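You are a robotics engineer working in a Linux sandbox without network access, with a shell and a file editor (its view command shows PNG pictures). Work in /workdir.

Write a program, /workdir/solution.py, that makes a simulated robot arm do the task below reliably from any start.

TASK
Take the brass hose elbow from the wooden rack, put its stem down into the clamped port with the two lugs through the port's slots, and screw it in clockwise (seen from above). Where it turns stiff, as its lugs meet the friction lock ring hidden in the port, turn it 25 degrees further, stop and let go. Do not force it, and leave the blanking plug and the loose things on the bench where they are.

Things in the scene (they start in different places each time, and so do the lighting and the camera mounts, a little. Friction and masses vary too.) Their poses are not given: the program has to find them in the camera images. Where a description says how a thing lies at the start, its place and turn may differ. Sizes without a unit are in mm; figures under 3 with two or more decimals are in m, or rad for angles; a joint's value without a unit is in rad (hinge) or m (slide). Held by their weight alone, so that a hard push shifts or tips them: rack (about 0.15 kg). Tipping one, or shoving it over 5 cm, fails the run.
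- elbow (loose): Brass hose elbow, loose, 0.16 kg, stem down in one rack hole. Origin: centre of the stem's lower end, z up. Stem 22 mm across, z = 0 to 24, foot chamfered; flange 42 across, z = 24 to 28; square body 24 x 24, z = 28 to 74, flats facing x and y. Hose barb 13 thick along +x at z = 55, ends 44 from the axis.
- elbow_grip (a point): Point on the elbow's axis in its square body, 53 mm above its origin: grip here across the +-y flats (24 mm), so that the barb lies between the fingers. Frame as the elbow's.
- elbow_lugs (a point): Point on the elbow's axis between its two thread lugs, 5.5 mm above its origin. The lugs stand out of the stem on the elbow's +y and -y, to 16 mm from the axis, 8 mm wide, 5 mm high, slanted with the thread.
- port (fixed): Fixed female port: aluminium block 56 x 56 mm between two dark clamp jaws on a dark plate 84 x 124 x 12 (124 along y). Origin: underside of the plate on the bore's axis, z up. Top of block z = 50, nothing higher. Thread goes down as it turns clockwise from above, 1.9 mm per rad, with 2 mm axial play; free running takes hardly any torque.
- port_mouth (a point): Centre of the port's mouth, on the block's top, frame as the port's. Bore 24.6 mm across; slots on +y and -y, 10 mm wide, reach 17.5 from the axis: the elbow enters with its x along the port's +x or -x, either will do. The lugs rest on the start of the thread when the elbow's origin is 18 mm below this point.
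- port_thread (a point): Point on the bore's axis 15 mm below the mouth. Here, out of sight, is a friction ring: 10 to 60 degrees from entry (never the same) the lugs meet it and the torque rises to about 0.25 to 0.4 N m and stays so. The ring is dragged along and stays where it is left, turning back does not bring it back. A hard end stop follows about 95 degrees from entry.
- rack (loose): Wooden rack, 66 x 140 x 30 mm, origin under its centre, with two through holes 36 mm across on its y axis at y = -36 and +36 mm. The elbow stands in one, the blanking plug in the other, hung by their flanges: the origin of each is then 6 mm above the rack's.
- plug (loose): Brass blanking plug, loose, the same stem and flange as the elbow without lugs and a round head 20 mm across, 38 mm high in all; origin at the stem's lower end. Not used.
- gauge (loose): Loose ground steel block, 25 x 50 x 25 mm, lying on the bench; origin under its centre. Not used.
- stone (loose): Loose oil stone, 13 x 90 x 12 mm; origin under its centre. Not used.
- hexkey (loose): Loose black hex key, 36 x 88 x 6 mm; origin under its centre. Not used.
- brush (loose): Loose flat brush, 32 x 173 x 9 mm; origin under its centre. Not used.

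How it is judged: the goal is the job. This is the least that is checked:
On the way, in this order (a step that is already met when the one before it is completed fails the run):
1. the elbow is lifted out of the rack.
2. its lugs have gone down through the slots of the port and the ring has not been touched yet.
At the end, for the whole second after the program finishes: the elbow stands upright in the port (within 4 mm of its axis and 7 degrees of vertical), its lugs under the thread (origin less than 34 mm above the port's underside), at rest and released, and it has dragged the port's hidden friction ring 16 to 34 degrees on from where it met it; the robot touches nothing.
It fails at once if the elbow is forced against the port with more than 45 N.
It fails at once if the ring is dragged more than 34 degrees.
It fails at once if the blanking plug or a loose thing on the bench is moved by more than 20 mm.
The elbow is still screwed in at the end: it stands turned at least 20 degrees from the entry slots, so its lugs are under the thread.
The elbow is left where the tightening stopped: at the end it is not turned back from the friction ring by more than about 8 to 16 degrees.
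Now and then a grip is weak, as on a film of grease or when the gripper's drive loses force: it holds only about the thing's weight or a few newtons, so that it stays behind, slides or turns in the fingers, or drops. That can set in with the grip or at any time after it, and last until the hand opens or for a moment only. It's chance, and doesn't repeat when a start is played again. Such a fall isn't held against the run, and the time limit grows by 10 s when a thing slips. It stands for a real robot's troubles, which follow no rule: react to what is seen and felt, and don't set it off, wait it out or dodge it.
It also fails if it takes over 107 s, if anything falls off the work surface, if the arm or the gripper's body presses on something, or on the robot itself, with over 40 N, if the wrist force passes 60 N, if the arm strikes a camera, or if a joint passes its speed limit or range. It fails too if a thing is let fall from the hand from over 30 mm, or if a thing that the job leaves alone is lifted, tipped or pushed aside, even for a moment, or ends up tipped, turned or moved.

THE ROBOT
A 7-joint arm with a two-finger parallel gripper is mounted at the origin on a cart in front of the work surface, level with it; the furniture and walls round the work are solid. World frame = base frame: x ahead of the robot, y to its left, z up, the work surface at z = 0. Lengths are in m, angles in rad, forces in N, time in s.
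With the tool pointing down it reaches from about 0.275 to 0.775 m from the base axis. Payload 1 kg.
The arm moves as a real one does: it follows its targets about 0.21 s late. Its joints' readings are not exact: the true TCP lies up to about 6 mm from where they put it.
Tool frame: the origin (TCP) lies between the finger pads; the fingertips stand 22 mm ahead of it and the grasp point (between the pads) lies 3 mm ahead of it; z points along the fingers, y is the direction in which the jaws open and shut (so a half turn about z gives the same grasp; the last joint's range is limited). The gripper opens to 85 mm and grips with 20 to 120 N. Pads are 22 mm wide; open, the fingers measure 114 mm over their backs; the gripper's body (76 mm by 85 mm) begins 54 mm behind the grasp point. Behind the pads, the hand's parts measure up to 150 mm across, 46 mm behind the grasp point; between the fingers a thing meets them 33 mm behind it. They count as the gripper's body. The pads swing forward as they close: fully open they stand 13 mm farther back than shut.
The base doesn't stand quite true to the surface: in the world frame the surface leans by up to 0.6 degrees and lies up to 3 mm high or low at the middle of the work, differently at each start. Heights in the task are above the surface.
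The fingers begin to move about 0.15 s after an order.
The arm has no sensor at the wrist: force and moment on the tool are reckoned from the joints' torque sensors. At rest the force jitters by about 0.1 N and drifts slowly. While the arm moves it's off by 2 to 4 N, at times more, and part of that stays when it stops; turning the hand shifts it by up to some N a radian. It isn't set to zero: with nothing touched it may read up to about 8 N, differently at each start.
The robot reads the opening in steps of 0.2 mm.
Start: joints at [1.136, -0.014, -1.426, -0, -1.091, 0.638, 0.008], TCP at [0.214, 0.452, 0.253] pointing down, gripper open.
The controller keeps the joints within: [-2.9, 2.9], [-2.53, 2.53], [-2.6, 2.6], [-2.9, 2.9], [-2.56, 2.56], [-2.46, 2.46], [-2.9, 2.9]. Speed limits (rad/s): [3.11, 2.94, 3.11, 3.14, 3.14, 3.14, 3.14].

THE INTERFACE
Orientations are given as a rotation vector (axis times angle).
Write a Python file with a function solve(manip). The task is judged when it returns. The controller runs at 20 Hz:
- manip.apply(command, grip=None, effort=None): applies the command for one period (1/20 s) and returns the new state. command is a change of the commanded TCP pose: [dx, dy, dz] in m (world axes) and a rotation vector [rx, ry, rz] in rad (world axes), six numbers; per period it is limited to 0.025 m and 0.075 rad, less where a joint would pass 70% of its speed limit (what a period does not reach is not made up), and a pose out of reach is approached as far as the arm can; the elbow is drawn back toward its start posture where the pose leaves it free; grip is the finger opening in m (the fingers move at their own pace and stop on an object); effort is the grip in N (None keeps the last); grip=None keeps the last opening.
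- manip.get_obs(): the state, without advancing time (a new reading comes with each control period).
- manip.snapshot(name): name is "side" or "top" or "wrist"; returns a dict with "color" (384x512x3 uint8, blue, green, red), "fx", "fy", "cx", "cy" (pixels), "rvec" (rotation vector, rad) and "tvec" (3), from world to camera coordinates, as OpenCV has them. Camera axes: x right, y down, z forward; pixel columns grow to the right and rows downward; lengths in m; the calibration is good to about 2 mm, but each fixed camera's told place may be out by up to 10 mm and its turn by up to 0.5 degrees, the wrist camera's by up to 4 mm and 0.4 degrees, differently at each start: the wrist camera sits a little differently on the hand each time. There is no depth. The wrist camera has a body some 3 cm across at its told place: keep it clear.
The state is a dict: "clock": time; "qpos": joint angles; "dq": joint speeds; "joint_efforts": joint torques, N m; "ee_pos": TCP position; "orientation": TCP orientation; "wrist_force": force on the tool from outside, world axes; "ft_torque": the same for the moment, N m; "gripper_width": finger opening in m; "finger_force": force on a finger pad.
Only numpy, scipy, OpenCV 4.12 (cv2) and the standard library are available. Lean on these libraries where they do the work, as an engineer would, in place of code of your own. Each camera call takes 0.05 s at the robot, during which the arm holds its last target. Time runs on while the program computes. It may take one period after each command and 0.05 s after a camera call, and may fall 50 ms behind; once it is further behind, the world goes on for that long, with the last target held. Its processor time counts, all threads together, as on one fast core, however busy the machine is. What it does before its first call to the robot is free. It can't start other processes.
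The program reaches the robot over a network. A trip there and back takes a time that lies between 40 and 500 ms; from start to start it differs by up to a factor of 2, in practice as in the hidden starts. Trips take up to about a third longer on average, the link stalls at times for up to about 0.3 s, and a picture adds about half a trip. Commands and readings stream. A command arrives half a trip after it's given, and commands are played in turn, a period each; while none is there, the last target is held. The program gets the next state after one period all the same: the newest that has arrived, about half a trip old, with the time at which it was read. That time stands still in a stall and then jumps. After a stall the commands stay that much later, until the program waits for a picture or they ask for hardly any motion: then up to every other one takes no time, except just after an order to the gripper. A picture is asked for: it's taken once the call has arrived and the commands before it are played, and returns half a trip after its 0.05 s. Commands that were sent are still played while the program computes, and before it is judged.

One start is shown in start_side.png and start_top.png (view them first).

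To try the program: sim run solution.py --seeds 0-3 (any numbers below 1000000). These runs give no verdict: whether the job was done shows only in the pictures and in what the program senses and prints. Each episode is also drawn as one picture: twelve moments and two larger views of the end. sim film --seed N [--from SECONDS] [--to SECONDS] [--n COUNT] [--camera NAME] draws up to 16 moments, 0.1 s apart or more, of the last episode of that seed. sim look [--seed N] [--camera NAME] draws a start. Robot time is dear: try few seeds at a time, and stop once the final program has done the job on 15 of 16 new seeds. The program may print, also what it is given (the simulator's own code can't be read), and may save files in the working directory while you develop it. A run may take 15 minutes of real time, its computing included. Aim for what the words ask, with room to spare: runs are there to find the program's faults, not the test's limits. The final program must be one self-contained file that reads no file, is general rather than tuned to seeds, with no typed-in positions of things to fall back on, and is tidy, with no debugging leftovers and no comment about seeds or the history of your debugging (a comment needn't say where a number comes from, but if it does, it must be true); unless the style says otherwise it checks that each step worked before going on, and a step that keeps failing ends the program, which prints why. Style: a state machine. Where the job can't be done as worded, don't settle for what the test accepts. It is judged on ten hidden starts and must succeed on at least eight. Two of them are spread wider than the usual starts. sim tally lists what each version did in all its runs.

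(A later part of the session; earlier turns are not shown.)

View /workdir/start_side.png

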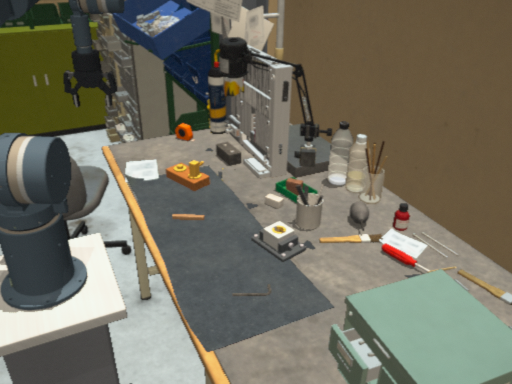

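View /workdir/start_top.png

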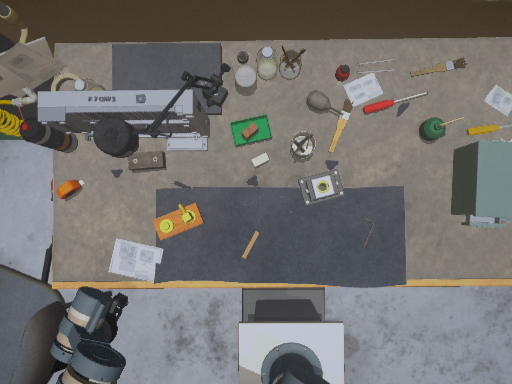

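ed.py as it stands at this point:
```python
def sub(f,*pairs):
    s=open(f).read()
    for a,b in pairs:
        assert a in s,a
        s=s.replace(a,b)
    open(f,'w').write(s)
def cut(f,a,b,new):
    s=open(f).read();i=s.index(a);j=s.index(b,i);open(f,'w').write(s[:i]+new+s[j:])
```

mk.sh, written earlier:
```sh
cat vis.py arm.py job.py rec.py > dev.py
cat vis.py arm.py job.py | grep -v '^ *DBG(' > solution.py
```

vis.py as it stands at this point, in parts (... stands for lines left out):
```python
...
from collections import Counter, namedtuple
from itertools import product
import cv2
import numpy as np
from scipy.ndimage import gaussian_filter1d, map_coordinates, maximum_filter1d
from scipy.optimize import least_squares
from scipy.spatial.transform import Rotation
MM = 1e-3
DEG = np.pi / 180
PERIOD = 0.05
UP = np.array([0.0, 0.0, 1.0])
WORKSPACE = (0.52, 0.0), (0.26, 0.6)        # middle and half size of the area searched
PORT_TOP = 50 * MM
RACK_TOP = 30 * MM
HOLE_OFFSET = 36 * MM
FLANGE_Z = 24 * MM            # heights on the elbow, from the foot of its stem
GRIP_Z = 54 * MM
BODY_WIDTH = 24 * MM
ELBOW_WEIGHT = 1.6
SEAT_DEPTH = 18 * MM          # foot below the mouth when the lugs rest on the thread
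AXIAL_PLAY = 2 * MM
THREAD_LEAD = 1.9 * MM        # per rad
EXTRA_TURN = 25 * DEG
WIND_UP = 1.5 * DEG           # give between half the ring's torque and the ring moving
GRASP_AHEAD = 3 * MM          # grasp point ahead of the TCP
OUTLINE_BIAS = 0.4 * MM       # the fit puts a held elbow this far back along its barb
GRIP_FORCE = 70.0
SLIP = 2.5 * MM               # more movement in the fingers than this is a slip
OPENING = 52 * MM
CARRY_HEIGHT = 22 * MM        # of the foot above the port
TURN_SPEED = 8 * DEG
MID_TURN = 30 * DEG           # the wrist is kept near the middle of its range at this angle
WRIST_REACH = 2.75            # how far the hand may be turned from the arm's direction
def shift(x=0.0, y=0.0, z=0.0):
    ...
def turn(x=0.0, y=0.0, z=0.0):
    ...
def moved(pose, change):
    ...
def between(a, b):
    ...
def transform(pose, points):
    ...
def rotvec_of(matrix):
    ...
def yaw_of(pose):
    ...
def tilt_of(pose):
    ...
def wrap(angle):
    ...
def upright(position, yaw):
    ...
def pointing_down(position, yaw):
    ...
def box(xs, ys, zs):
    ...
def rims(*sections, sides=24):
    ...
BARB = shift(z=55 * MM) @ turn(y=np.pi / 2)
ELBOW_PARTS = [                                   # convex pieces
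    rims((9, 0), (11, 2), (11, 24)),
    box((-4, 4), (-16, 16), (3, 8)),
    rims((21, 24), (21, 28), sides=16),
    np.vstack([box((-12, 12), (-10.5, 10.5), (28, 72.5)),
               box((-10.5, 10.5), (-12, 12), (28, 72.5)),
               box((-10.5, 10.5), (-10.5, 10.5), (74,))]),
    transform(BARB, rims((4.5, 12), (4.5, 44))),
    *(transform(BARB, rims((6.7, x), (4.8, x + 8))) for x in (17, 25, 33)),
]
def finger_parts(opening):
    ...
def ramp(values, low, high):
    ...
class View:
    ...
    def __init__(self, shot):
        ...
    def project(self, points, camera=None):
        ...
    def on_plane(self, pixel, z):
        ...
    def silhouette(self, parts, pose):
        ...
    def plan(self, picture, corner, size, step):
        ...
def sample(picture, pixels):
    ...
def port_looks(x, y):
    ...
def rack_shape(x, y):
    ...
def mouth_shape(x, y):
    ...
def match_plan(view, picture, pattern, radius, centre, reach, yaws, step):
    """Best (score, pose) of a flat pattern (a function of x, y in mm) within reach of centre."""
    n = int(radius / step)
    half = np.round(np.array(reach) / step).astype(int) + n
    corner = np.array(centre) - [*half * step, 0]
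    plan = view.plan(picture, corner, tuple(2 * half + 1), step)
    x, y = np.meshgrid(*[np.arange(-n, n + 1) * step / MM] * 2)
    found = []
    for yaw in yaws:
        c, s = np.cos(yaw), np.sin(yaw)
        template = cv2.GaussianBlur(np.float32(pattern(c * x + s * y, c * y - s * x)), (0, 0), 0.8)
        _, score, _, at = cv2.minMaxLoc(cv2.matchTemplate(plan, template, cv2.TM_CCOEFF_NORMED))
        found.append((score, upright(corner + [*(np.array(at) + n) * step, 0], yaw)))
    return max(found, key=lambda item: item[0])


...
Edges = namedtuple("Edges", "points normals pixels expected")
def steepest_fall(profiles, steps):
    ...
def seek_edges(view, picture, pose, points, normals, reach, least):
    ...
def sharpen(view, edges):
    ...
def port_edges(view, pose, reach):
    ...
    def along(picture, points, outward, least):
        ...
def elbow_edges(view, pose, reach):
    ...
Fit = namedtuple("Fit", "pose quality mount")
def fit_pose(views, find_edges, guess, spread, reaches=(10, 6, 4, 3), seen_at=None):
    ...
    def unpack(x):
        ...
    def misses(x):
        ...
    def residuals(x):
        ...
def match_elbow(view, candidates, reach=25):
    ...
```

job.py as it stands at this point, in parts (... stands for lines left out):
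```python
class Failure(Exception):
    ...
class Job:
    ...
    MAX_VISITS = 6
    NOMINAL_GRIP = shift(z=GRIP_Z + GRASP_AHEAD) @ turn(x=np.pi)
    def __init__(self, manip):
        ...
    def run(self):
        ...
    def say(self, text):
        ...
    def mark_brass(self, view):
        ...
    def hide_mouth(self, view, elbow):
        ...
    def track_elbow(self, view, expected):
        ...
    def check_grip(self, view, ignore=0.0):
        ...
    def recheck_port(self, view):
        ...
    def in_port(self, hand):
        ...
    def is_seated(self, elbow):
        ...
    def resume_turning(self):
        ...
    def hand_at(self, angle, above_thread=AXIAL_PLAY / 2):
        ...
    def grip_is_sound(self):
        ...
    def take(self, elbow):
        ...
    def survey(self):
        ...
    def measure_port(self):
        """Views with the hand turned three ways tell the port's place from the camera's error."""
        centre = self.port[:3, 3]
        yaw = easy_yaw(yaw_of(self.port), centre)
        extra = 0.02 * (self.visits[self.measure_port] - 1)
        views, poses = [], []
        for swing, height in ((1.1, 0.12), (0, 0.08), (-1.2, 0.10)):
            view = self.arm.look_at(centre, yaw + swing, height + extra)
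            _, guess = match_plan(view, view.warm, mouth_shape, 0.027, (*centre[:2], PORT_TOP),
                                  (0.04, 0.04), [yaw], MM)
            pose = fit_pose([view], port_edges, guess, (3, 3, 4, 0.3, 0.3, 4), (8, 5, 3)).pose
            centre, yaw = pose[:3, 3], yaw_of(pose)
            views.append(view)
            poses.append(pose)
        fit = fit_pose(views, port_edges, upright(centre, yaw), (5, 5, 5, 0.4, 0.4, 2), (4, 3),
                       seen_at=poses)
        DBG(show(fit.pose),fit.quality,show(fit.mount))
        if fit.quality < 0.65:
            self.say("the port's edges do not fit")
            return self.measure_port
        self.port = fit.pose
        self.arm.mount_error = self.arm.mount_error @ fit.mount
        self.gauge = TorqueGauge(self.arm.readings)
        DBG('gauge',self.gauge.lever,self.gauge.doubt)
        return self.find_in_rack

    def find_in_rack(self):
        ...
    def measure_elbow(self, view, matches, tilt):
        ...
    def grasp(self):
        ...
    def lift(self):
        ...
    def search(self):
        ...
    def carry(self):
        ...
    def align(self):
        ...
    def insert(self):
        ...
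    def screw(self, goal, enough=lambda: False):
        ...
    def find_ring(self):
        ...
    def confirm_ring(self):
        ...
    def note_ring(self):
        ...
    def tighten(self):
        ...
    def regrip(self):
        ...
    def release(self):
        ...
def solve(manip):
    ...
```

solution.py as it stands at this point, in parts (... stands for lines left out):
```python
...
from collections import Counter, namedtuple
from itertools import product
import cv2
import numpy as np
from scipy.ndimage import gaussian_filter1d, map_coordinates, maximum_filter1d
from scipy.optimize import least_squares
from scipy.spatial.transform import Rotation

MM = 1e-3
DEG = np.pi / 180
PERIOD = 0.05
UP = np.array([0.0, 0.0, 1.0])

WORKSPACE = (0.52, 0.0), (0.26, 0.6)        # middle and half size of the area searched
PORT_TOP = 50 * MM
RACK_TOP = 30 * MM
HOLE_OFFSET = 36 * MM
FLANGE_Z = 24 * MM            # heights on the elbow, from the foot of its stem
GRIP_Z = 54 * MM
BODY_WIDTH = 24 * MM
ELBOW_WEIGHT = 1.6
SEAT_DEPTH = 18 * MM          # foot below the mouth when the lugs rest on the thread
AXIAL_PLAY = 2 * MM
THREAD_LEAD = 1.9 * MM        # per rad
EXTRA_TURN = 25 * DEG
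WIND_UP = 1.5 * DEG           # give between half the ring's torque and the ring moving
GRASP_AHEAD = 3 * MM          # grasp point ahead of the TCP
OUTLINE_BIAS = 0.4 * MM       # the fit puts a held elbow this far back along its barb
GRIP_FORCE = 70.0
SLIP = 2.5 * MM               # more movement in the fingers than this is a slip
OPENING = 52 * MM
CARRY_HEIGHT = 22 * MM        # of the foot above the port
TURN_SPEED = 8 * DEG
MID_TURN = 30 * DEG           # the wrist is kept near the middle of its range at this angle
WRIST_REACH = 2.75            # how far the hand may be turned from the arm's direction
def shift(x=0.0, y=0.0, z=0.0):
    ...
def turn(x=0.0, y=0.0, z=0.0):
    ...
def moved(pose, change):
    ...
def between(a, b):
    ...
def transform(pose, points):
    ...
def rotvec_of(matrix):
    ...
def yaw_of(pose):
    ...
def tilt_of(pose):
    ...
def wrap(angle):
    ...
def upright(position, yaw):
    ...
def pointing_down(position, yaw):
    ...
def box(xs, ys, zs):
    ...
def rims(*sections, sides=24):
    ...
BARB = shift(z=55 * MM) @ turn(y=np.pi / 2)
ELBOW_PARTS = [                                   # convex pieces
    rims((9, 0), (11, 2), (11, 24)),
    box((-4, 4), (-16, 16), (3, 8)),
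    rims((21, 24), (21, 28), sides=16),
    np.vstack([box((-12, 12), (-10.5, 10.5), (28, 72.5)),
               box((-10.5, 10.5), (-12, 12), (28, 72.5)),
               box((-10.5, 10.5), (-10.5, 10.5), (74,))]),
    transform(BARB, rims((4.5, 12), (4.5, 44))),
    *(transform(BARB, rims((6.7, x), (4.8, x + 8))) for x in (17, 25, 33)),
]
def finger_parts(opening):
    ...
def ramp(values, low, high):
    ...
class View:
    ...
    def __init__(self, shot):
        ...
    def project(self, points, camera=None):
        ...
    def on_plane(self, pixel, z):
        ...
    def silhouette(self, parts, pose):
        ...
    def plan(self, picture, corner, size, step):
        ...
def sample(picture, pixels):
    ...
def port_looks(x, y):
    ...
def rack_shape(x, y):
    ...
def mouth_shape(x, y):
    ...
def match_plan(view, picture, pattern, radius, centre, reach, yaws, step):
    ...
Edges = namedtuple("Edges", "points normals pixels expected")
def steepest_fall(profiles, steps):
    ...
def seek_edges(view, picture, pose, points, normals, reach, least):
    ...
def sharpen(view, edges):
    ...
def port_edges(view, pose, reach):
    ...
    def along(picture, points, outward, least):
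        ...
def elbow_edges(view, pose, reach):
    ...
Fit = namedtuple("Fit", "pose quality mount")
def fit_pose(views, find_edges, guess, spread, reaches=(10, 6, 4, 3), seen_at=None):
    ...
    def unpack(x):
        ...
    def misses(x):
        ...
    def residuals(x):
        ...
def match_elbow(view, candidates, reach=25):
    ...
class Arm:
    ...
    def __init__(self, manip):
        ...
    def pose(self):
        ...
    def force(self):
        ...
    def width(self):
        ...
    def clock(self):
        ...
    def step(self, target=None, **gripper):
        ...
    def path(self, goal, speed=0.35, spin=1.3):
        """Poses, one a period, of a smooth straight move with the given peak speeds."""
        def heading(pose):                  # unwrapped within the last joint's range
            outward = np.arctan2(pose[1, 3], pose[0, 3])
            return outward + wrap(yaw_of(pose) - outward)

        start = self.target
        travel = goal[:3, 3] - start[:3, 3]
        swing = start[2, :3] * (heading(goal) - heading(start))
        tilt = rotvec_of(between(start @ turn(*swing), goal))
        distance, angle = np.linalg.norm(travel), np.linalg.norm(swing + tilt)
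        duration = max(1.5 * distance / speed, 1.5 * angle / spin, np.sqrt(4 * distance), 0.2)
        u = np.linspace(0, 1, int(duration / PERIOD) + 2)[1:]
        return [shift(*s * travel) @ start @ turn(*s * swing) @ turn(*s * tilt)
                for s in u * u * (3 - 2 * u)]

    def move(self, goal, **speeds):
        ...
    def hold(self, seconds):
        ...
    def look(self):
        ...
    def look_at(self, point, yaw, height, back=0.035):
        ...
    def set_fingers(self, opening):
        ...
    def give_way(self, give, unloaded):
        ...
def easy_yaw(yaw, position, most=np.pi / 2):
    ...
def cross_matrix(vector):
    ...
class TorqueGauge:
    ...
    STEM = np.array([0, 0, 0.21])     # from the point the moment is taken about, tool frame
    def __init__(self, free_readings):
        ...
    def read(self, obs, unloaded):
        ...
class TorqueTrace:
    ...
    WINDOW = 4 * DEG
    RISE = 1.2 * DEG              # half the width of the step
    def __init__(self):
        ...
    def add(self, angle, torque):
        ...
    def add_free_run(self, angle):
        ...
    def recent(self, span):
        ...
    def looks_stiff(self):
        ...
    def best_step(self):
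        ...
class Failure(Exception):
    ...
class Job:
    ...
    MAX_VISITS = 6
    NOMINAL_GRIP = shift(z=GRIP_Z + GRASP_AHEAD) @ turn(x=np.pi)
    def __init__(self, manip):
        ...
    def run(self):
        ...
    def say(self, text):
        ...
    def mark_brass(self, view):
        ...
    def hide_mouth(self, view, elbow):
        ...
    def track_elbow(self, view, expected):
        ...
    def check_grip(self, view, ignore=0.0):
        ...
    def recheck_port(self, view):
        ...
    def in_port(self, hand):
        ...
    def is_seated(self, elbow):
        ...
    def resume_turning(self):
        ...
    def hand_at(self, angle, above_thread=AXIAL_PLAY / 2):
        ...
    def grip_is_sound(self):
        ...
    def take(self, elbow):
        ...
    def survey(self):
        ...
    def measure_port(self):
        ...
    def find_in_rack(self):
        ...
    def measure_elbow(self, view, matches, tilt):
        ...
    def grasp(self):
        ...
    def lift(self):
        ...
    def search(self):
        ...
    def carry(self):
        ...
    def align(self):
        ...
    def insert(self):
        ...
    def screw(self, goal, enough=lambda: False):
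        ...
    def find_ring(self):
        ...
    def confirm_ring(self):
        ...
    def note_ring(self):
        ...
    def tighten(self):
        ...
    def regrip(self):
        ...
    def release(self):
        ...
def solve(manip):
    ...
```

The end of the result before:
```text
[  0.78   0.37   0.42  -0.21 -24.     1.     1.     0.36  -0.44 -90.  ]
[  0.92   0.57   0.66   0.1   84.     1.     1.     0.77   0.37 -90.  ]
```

```bash
cd /workdir; python3 - <<'E'
from ed import *
sub('vis.py',("tuple(2 * half + 1), step)\n","tuple(2 * half + 1), step)\n    plan[::2, ::2] += 0.15          # a fine grain, so that blank areas cannot correlate\n"))
sub('job.py',("""            pose = fit_pose([view], port_edges, guess, (3, 3, 4, 0.3, 0.3, 4), (8, 5, 3)).pose
""","""            # The block is square; the screws tell which way the plate and the slots run.
            pose = max((fit_pose([view], port_edges, guess @ turn(z=quarter),
                                 (3, 3, 4, 0.3, 0.3, 4), (10, 6, 4, 3))
                        for quarter in (0, np.pi / 2)), key=lambda f: f.quality).pose
            if not views:
                pose = pose @ turn(z=easy_yaw(yaw_of(pose), centre) - yaw_of(pose))
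"""),("fit.quality < 0.65","fit.quality < 0.78"))
E
sh mk.sh; python3 - <<'E'
from solution import *
import pickle,glob
np.set_printoptions(precision=2,suppress=True,linewidth=150)
o,S=pickle.load(open(glob.glob('d/p0*')[0],'rb'));SC=[]
for f in open('looks.txt').read().split():
    s=dict(S['top']);s['color']=im=cv2.imread(f);v=View(s);Y=np.arange(-90,90,6)*DEG;row=[]
    for p0,c,r,z in ((np.dstack([v.brightness,.6*v.warm]),port_looks,.07,.05),(v.warm,rack_shape,.085,.03)):
        sc,p=match_plan(v,p0,c,r,(.52,0,z),(.26,.6),Y,3*MM);q=v.project(p[None,:3,3])[0].astype(int)
        j=p0.copy();cv2.circle(j,q,32,(.63,0) if z>.04 else 0,-1);row+=[sc,match_plan(v,j,c,r,(.52,0,z),(.26,.6),Y[::2],3*MM)[0],*p[:2,3],yaw_of(p)/DEG]
    SC.append(row)
SC=np.array(SC);print(SC.min(0));print(SC.max(0));print(200+np.flatnonzero(abs(SC[:,4])>40))
for f in sorted(glob.glob('d/r_220*')):
    sh=pickle.load(open(f,'rb'))[0];t=View(sh[1][1]);sc,p=match_plan(t,np.dstack([t.brightness,.6*t.warm]),port_looks,.07,(.52,0,.05),(.26,.6),Y,3*MM);r=[]
    for k in (2,3,4):
        v=View(sh[k][1]);v.clear=1-v.silhouette(finger_parts(.052),shift(*sh[k][2]['ee_pos'])@turn(*sh[k][2]['orientation']));s2,g=match_plan(v,v.warm,mouth_shape,.027,p[:3,3],(.04,.04),[yaw_of(p)],MM)
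        r+=[fit_pose([v],port_edges,g@turn(z=q),(3,3,4,.3,.3,4),(10,6,4,3)).quality for q in (0,np.pi/2)]
    print(np.array([sc,yaw_of(p)/DEG,*r]))
E
```

```text
[  0.64   0.31   0.42  -0.21 -24.     0.96   0.48   0.39   0.15 -36.  ]
[ 0.78  0.37  0.66  0.1  84.    0.98  0.51  0.62  0.38 36.  ]
[223 234]
[ 0.72 18.    0.95  0.56  1.    0.58  1.    0.65]
[  0.75 -18.     0.99   0.6    1.     0.58   0.99   0.65]
[0.76 0.   0.99 0.66 0.98 0.59 0.99 0.66]
[  0.74 -24.     0.98   0.61   0.98   0.6    0.95   0.63]
[  0.75 -18.     0.99   0.6    1.     0.58   0.99   0.65]
[  0.73 -12.     1.     0.62   1.     0.6    1.     0.68]
[ 0.68 18.    1.    0.6   0.97  0.55  0.99  0.64]
[  0.7  -18.     1.     0.59   0.99   0.58   1.     0.65]
[  0.74 -18.     1.     0.6    1.     0.59   1.     0.6 ]
[  0.71 -18.     1.     0.6    1.     0.58   1.     0.64]
[ 0.66 -6.    0.97  0.64  1.    0.58  1.    0.65]
[ 0.77 -6.    1.    0.6   1.    0.59  1.    0.65]
[  0.78 -18.     1.     0.6    0.99   0.58   1.     0.65]
```

```bash
cd /workdir; for s in 16 203 225 234; do sim run solution.py --seeds $s-$s; done
```

```text
seed 16: ran (49.96 s, 0.53 s of it while the program computed)
  peaks (forces smoothed over 0.04 s; joint_speed as a share of its limit): {'wrist_N': 11.87, 'joint_speed': 0.4}
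  printed:
     34.0 s  lugs through the slots, foot 19.0 mm deep
     39.5 s  ring met 18.0 degrees from entry, 0.44 N m
     48.3 s  done: turned 25.0 degrees past the ring; the elbow rests 40.4 degrees from entry, 20.7 mm deep, leaning 4.8 degrees
seed 16 drawn, picture: /workdir/pics/film_34_16.png
1 run
seed 203: ran (45.07 s, 0.48 s of it while the program computed)
  peaks (forces smoothed over 0.04 s; joint_speed as a share of its limit): {'wrist_N': 9.45, 'joint_speed': 0.39}
  printed:
     29.5 s  lugs through the slots, foot 18.9 mm deep
     35.3 s  ring met 24.5 degrees from entry, 0.34 N m
     43.5 s  done: turned 25.2 degrees past the ring; the elbow rests 47.0 degrees from entry, 20.9 mm deep, leaning 4.1 degrees
seed 203 drawn, picture: /workdir/pics/film_35_203.png
1 run
seed 225: ran (52.32 s, 0.6 s of it while the program computed)
  peaks (forces smoothed over 0.04 s; joint_speed as a share of its limit): {'wrist_N': 10.49, 'joint_speed': 0.4}
  printed:
     20.2 s  the elbow has slid 6 mm in the fingers
     27.9 s  lugs through the slots, foot 19.7 mm deep
     31.5 s  no firm grip on the flats
     42.6 s  ring met 43.0 degrees from entry, 0.35 N m
     50.7 s  done: turned 25.2 degrees past the ring; the elbow rests 65.7 degrees from entry, 22.0 mm deep, leaning 1.6 degrees
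seed 225 drawn, picture: /workdir/pics/film_36_225.png
1 run
seed 234: ran (53.38 s, 0.31 s of it while the program computed)
  peaks (forces smoothed over 0.04 s; joint_speed as a share of its limit): {'wrist_N': 10.83, 'joint_speed': 0.39}
  printed:
     32.4 s  lugs through the slots, foot 19.6 mm deep
     43.0 s  ring met 60.5 degrees from entry, 0.32 N m
     51.7 s  done: turned 24.9 degrees past the ring; the elbow rests 83.5 degrees from entry, 22.7 mm deep, leaning 1.6 degrees
seed 234 drawn, picture: /workdir/pics/film_37_234.png
1 run
```

View /workdir/pics/film_37_234.png

View /workdir/pics/film_36_225.png

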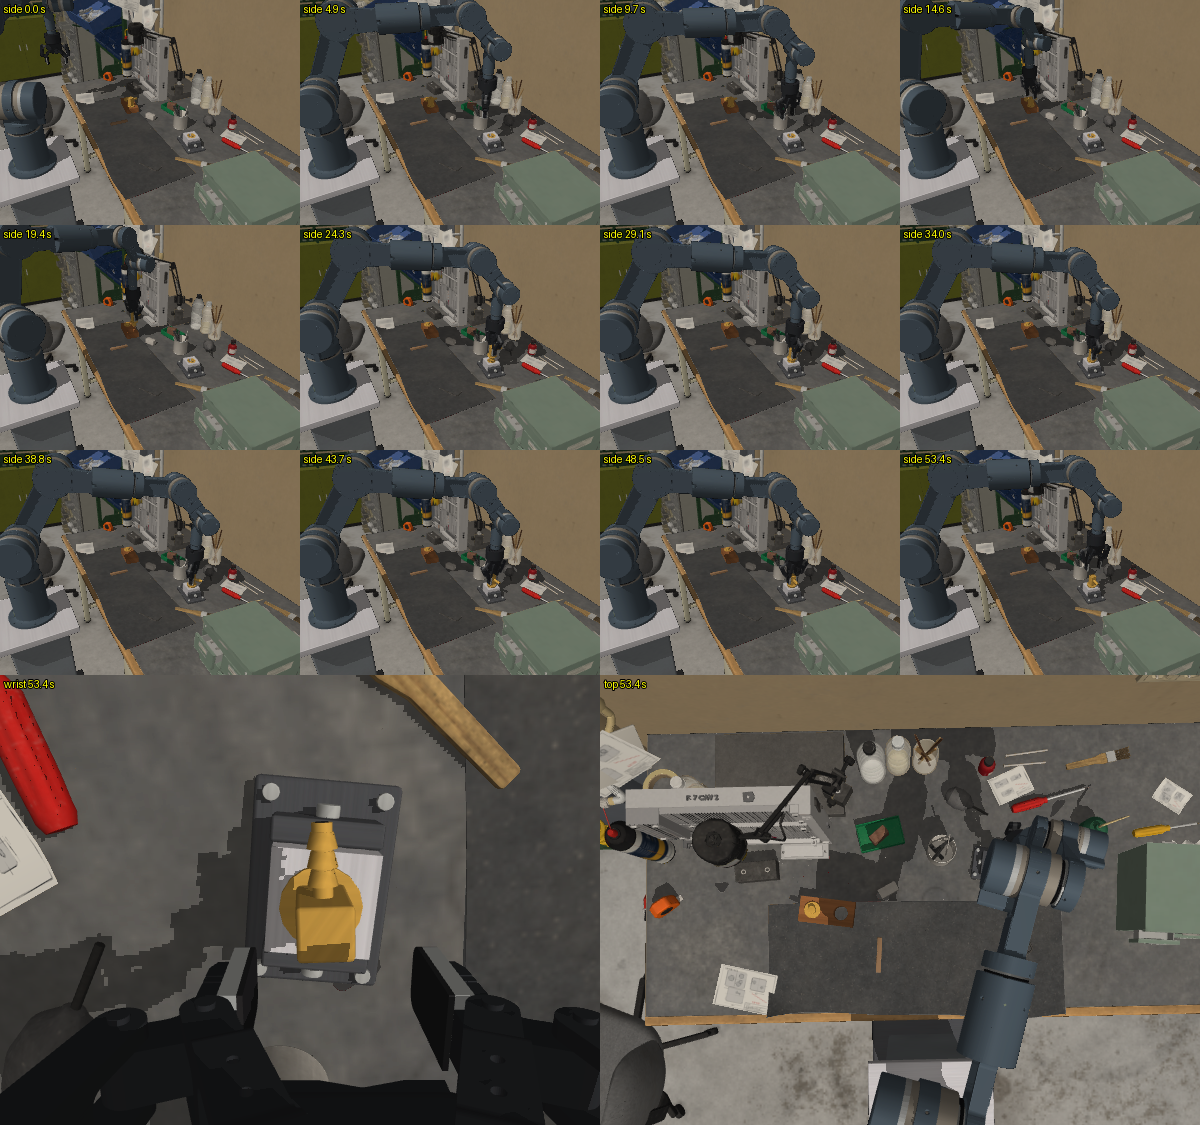

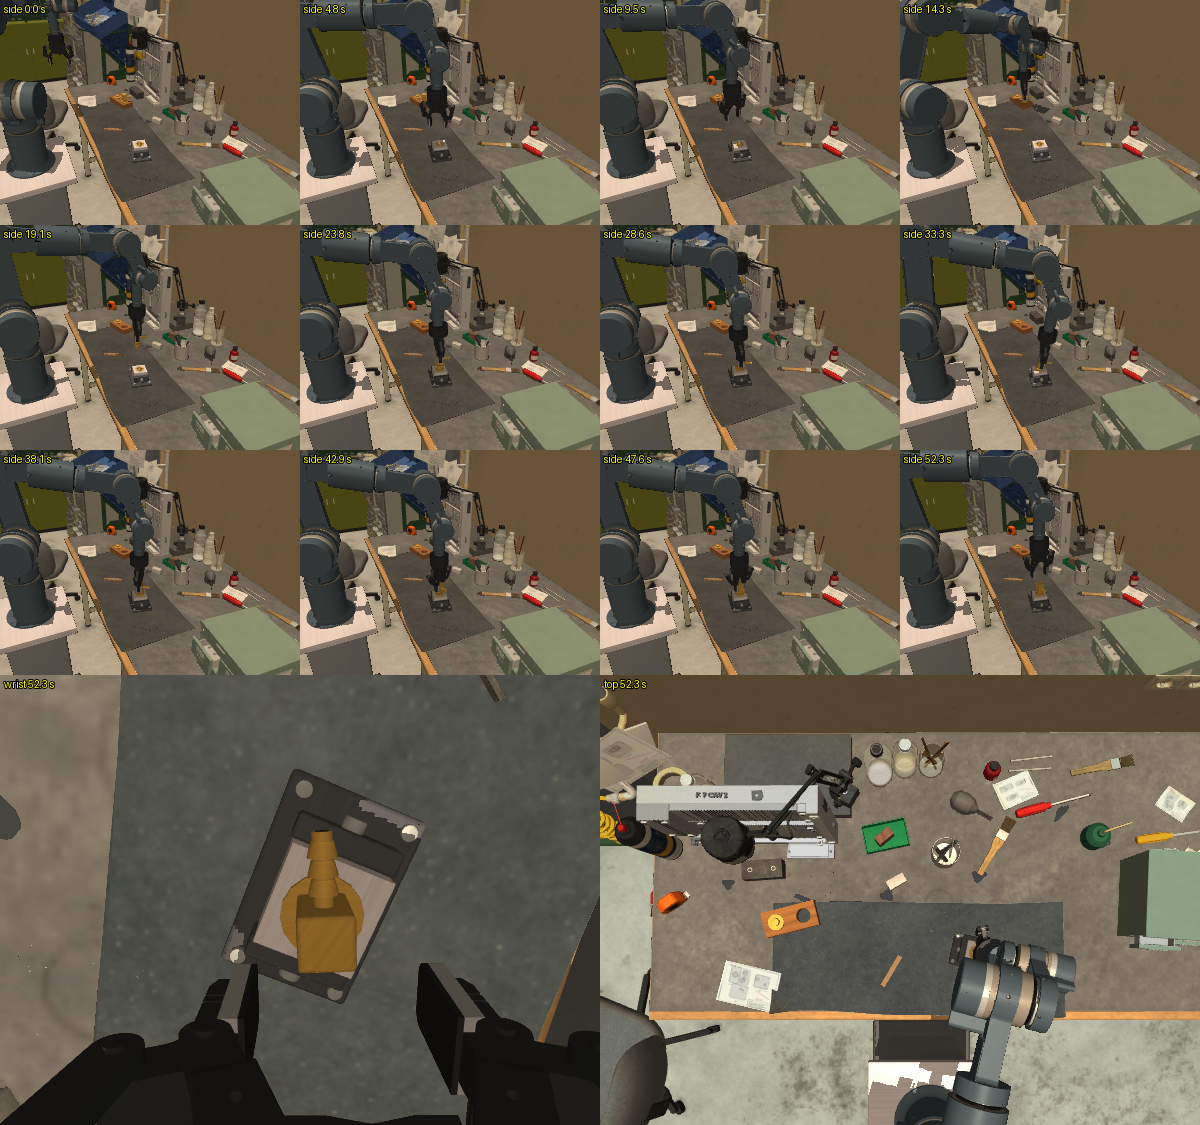

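```bash
cd /workdir; python3 - <<'E'
from ed import *
sub('arm.py',('''"""Poses, one a period, of a smooth straight move with the given peak speeds."""''','''"""Poses, one a period, of a smooth move with about the given peak speeds.

        A long move sideways bows toward the robot, away from tall things at the back.
        """'''),
('''        return [shift(*s * travel) @ start @ turn(*s * swing) @ turn(*s * tilt)
                for s in u * u * (3 - 2 * u)]''','''        thirds = start[0, 3] + travel[0] * np.array([1, 2]) / 3
        bow = np.minimum(CLEAR_AHEAD - thirds, 0) * ramp(abs(travel[1]), 0.1, 0.25)
        return [shift(3 * s * (1 - s) * bow @ (1 - s, s)) @ shift(*s * travel) @ start
                @ turn(*s * swing) @ turn(*s * tilt) for s in u * u * (3 - 2 * u)]'''))
sub('vis.py',("PORT_TOP = ","CLEAR_AHEAD = 0.48                          # nothing tall stands nearer than this\nPORT_TOP = "))
E
sh mk.sh; sim run solution.py --seeds 300-307 | grep -v -e printed: -e drawn
```

```text
seed 300: ran (48.32 s, 0.41 s of it while the program computed)
  peaks (forces smoothed over 0.04 s; joint_speed as a share of its limit): {'wrist_N': 11.76, 'joint_speed': 0.39}
     30.8 s  lugs through the slots, foot 19.3 mm deep
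     38.1 s  ring met 36.0 degrees from entry, 0.30 N m
     46.6 s  done: turned 25.0 degrees past the ring; the elbow rests 58.6 degrees from entry, 21.2 mm deep, leaning 4.2 degrees
seed 301: ran (54.42 s, 0.96 s of it while the program computed)
  peaks (forces smoothed over 0.04 s; joint_speed as a share of its limit): {'wrist_N': 13.74, 'joint_speed': 0.41}
     15.1 s  no firm grip on the flats
     35.4 s  lugs through the slots, foot 19.0 mm deep
     44.2 s  ring met 49.0 degrees from entry, 0.34 N m
     52.8 s  done: turned 25.0 degrees past the ring; the elbow rests 70.9 degrees from entry, 21.7 mm deep, leaning 5.1 degrees
seed 302: ran (47.64 s, 0.5 s of it while the program computed)
  peaks (forces smoothed over 0.04 s; joint_speed as a share of its limit): {'wrist_N': 13.56, 'joint_speed': 0.4}
     29.9 s  lugs through the slots, foot 19.4 mm deep
     37.7 s  ring met 40.0 degrees from entry, 0.34 N m
     46.0 s  done: turned 25.0 degrees past the ring; the elbow rests 62.6 degrees from entry, 21.7 mm deep, leaning 4.1 degrees
seed 303: ran (48.33 s, 0.61 s of it while the program computed)
  peaks (forces smoothed over 0.04 s; joint_speed as a share of its limit): {'wrist_N': 11.6, 'joint_speed': 0.4}
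     14.7 s  no firm grip on the flats
     34.0 s  lugs through the slots, foot 19.9 mm deep
     38.6 s  ring met 17.0 degrees from entry, 0.34 N m
     46.8 s  done: turned 25.0 degrees past the ring; the elbow rests 39.3 degrees from entry, 21.2 mm deep, leaning 4.8 degrees
seed 304: ran (47.88 s, 0.7 s of it while the program computed)
  peaks (forces smoothed over 0.04 s; joint_speed as a share of its limit): {'wrist_N': 11.27, 'joint_speed': 0.45}
     30.5 s  lugs through the slots, foot 19.2 mm deep
     37.6 s  ring met 33.5 degrees from entry, 0.33 N m
     46.2 s  done: turned 25.1 degrees past the ring; the elbow rests 55.6 degrees from entry, 21.3 mm deep, leaning 5.2 degrees
seed 305: ran (44.71 s, 0.38 s of it while the program computed)
  peaks (forces smoothed over 0.04 s; joint_speed as a share of its limit): {'wrist_N': 10.55, 'joint_speed': 0.4}
     29.3 s  lugs through the slots, foot 19.3 mm deep
     35.0 s  ring met 24.0 degrees from entry, 0.33 N m
     43.1 s  done: turned 25.0 degrees past the ring; the elbow rests 46.4 degrees from entry, 21.0 mm deep, leaning 4.1 degrees
seed 306: ran (43.46 s, 0.37 s of it while the program computed)
  peaks (forces smoothed over 0.04 s; joint_speed as a share of its limit): {'wrist_N': 12.0, 'joint_speed': 0.4}
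     28.4 s  lugs through the slots, foot 19.5 mm deep
     33.5 s  ring met 18.0 degrees from entry, 0.33 N m
     41.8 s  done: turned 25.0 degrees past the ring; the elbow rests 40.3 degrees from entry, 21.1 mm deep, leaning 4.6 degrees
seed 307: ran (59.56 s, 0.51 s of it while the program computed)
  peaks (forces smoothed over 0.04 s; joint_speed as a share of its limit): {'wrist_N': 13.23, 'joint_speed': 0.38}
     16.2 s  no firm grip on the flats
     23.0 s  no firm grip on the flats
     44.3 s  lugs through the slots, foot 19.5 mm deep
     49.4 s  ring met 17.5 degrees from entry, 0.35 N m
     57.9 s  done: turned 24.9 degrees past the ring; the elbow rests 39.9 degrees from entry, 21.3 mm deep, leaning 3.7 degrees
8 run
```

```bash
cd /workdir; sim run solution.py --seeds 308-315 | grep -v -e printed: -e drawn; python3 - <<'E'
import cv2,glob,numpy as np
I=[cv2.resize(cv2.imread(glob.glob(f'pics/film_*_{s}.png')[0])[675:],None,fx=.55,fy=.55,interpolation=cv2.INTER_AREA) for s in range(300,316)];I+=[I[0]*0]*2
cv2.imwrite('m.png',np.vstack([np.hstack(I[i:i+3]) for i in range(0,18,3)]))
E
sim tally | tail -20; grep -n -i -e DBG -e seed -e 'open(' solution.py; wc -l solution.py
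```

View /workdir/m.png

```text
seed 308: ran (46.77 s, 0.42 s of it while the program computed)
  peaks (forces smoothed over 0.04 s; joint_speed as a share of its limit): {'wrist_N': 11.52, 'joint_speed': 0.39}
     28.6 s  lugs through the slots, foot 19.1 mm deep
     36.7 s  ring met 41.5 degrees from entry, 0.34 N m
     45.1 s  done: turned 25.1 degrees past the ring; the elbow rests 63.7 degrees from entry, 22.1 mm deep, leaning 4.1 degrees
seed 309: ran (53.54 s, 0.43 s of it while the program computed)
  peaks (forces smoothed over 0.04 s; joint_speed as a share of its limit): {'wrist_N': 14.43, 'joint_speed': 0.4}
     32.5 s  lugs through the slots, foot 18.8 mm deep
     43.1 s  ring met 59.5 degrees from entry, 0.33 N m
     51.9 s  done: turned 25.0 degrees past the ring; the elbow rests 82.3 degrees from entry, 21.9 mm deep, leaning 4.0 degrees
seed 310: ran (47.43 s, 0.33 s of it while the program computed)
  peaks (forces smoothed over 0.04 s; joint_speed as a share of its limit): {'wrist_N': 11.72, 'joint_speed': 0.4}
     28.3 s  lugs through the slots, foot 19.9 mm deep
     37.5 s  ring met 50.5 degrees from entry, 0.34 N m
     45.8 s  done: turned 25.0 degrees past the ring; the elbow rests 73.2 degrees from entry, 22.7 mm deep, leaning 3.3 degrees
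seed 311: ran (48.34 s, 0.23 s of it while the program computed)
  peaks (forces smoothed over 0.04 s; joint_speed as a share of its limit): {'wrist_N': 10.87, 'joint_speed': 0.4}
     29.9 s  lugs through the slots, foot 19.2 mm deep
     38.1 s  ring met 41.0 degrees from entry, 0.33 N m
     46.6 s  done: turned 25.0 degrees past the ring; the elbow rests 63.3 degrees from entry, 21.2 mm deep, leaning 4.4 degrees
seed 312: ran (49.05 s, 0.42 s of it while the program computed)
  peaks (forces smoothed over 0.04 s; joint_speed as a share of its limit): {'wrist_N': 11.85, 'joint_speed': 0.4}
     31.2 s  lugs through the slots, foot 19.1 mm deep
     38.7 s  ring met 35.5 degrees from entry, 0.35 N m
     47.3 s  done: turned 25.1 degrees past the ring; the elbow rests 58.5 degrees from entry, 21.2 mm deep, leaning 1.4 degrees
seed 313: ran (44.78 s, 0.42 s of it while the program computed)
  peaks (forces smoothed over 0.04 s; joint_speed as a share of its limit): {'wrist_N': 12.01, 'joint_speed': 0.4}
     28.0 s  lugs through the slots, foot 19.2 mm deep
     34.9 s  ring met 33.5 degrees from entry, 0.33 N m
     43.2 s  done: turned 25.2 degrees past the ring; the elbow rests 56.5 degrees from entry, 21.5 mm deep, leaning 1.6 degrees
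seed 314: ran (52.39 s, 0.42 s of it while the program computed)
  peaks (forces smoothed over 0.04 s; joint_speed as a share of its limit): {'wrist_N': 14.96, 'joint_speed': 0.4}
     33.7 s  lugs through the slots, foot 18.7 mm deep
     41.9 s  ring met 38.5 degrees from entry, 0.34 N m
     50.6 s  done: turned 25.0 degrees past the ring; the elbow rests 60.9 degrees from entry, 21.2 mm deep, leaning 4.3 degrees
seed 315: ran (49.38 s, 0.39 s of it while the program computed)
  peaks (forces smoothed over 0.04 s; joint_speed as a share of its limit): {'wrist_N': 12.64, 'joint_speed': 0.4}
     29.5 s  lugs through the slots, foot 19.5 mm deep
     39.3 s  ring met 54.0 degrees from entry, 0.35 N m
     47.7 s  done: turned 25.0 degrees past the ring; the elbow rests 76.4 degrees from entry, 22.3 mm deep, leaning 2.7 degrees
8 run
version 1, probe0.py: 1 runs, on seeds 0; peak wrist force 0 N, highest fall 0 mm, largest shift of a thing to be left alone 0 mm
version 2, probe1.py: 2 runs, on seeds 1-2; peak wrist force 1 N, highest fall 0 mm, largest shift of a thing to be left alone 0 mm
version 3, probe2.py: 2 runs, on seeds 3-4; peak wrist force 15 N, highest fall 0 mm, largest shift of a thing to be left alone 4 mm
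version 4, probe3.py: 1 runs, on seeds 0; peak wrist force 12 N, highest fall 68 mm, largest shift of a thing to be left alone 14 mm
version 5, dev.py: 4 runs, on seeds 0-3; peak wrist force 34 N, highest fall 0 mm, largest shift of a thing to be left alone 2 mm
version 6, dev.py: 4 runs, on seeds 0,5-7; peak wrist force 17 N, highest fall 0 mm, largest shift of a thing to be left alone 2 mm
version 7, dev.py: 6 runs, on seeds 5-10; peak wrist force 13 N, highest fall 0 mm, largest shift of a thing to be left alone 2 mm
version 8, faults.py: 4 runs, on seeds 0-3; peak wrist force 14 N, highest fall 5 mm, largest shift of a thing to be left alone 2 mm
version 9, faults.py: 1 runs, on seeds 2; peak wrist force 14 N, highest fall 7 mm, largest shift of a thing to be left alone 2 mm
version 10, dev.py: 8 runs, on seeds 11-18; peak wrist force 16 N, highest fall 0 mm, largest shift of a thing to be left alone 1 mm
version 11, solution.py: 4 runs, on seeds 16,203,225,234; peak wrist force 12 N, highest fall 0 mm, largest shift of a thing to be left alone 1 mm
version 12, solution.py as it stands: 16 runs, on seeds 300-315; peak wrist force 15 N, highest fall 0 mm, largest shift of a thing to be left alone 2 mm
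976 solution.py
```

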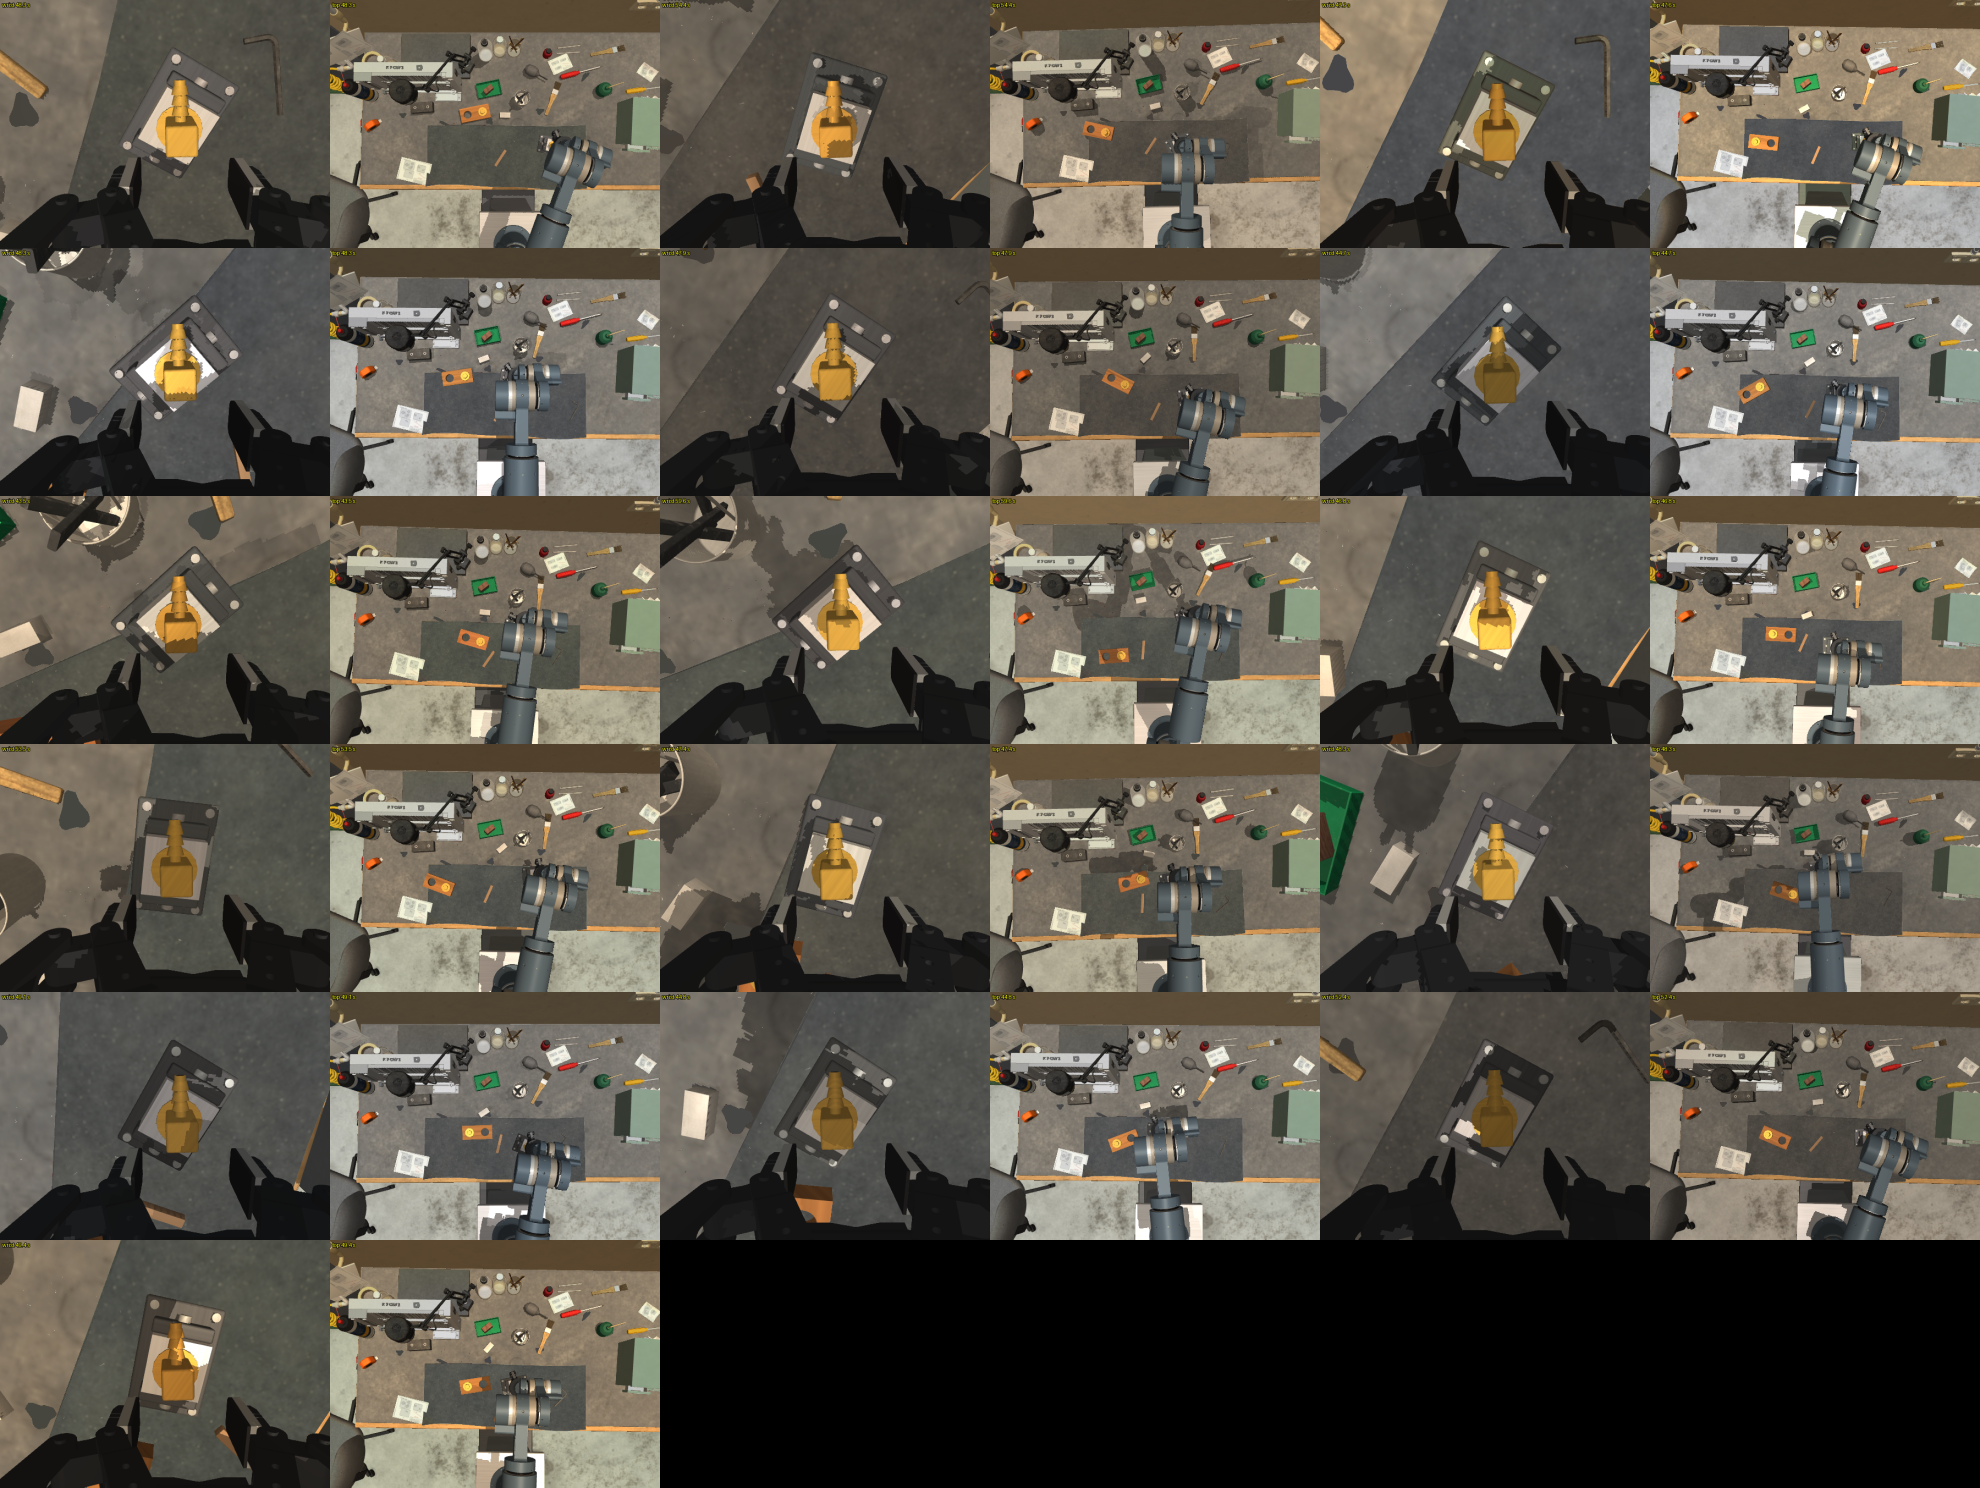

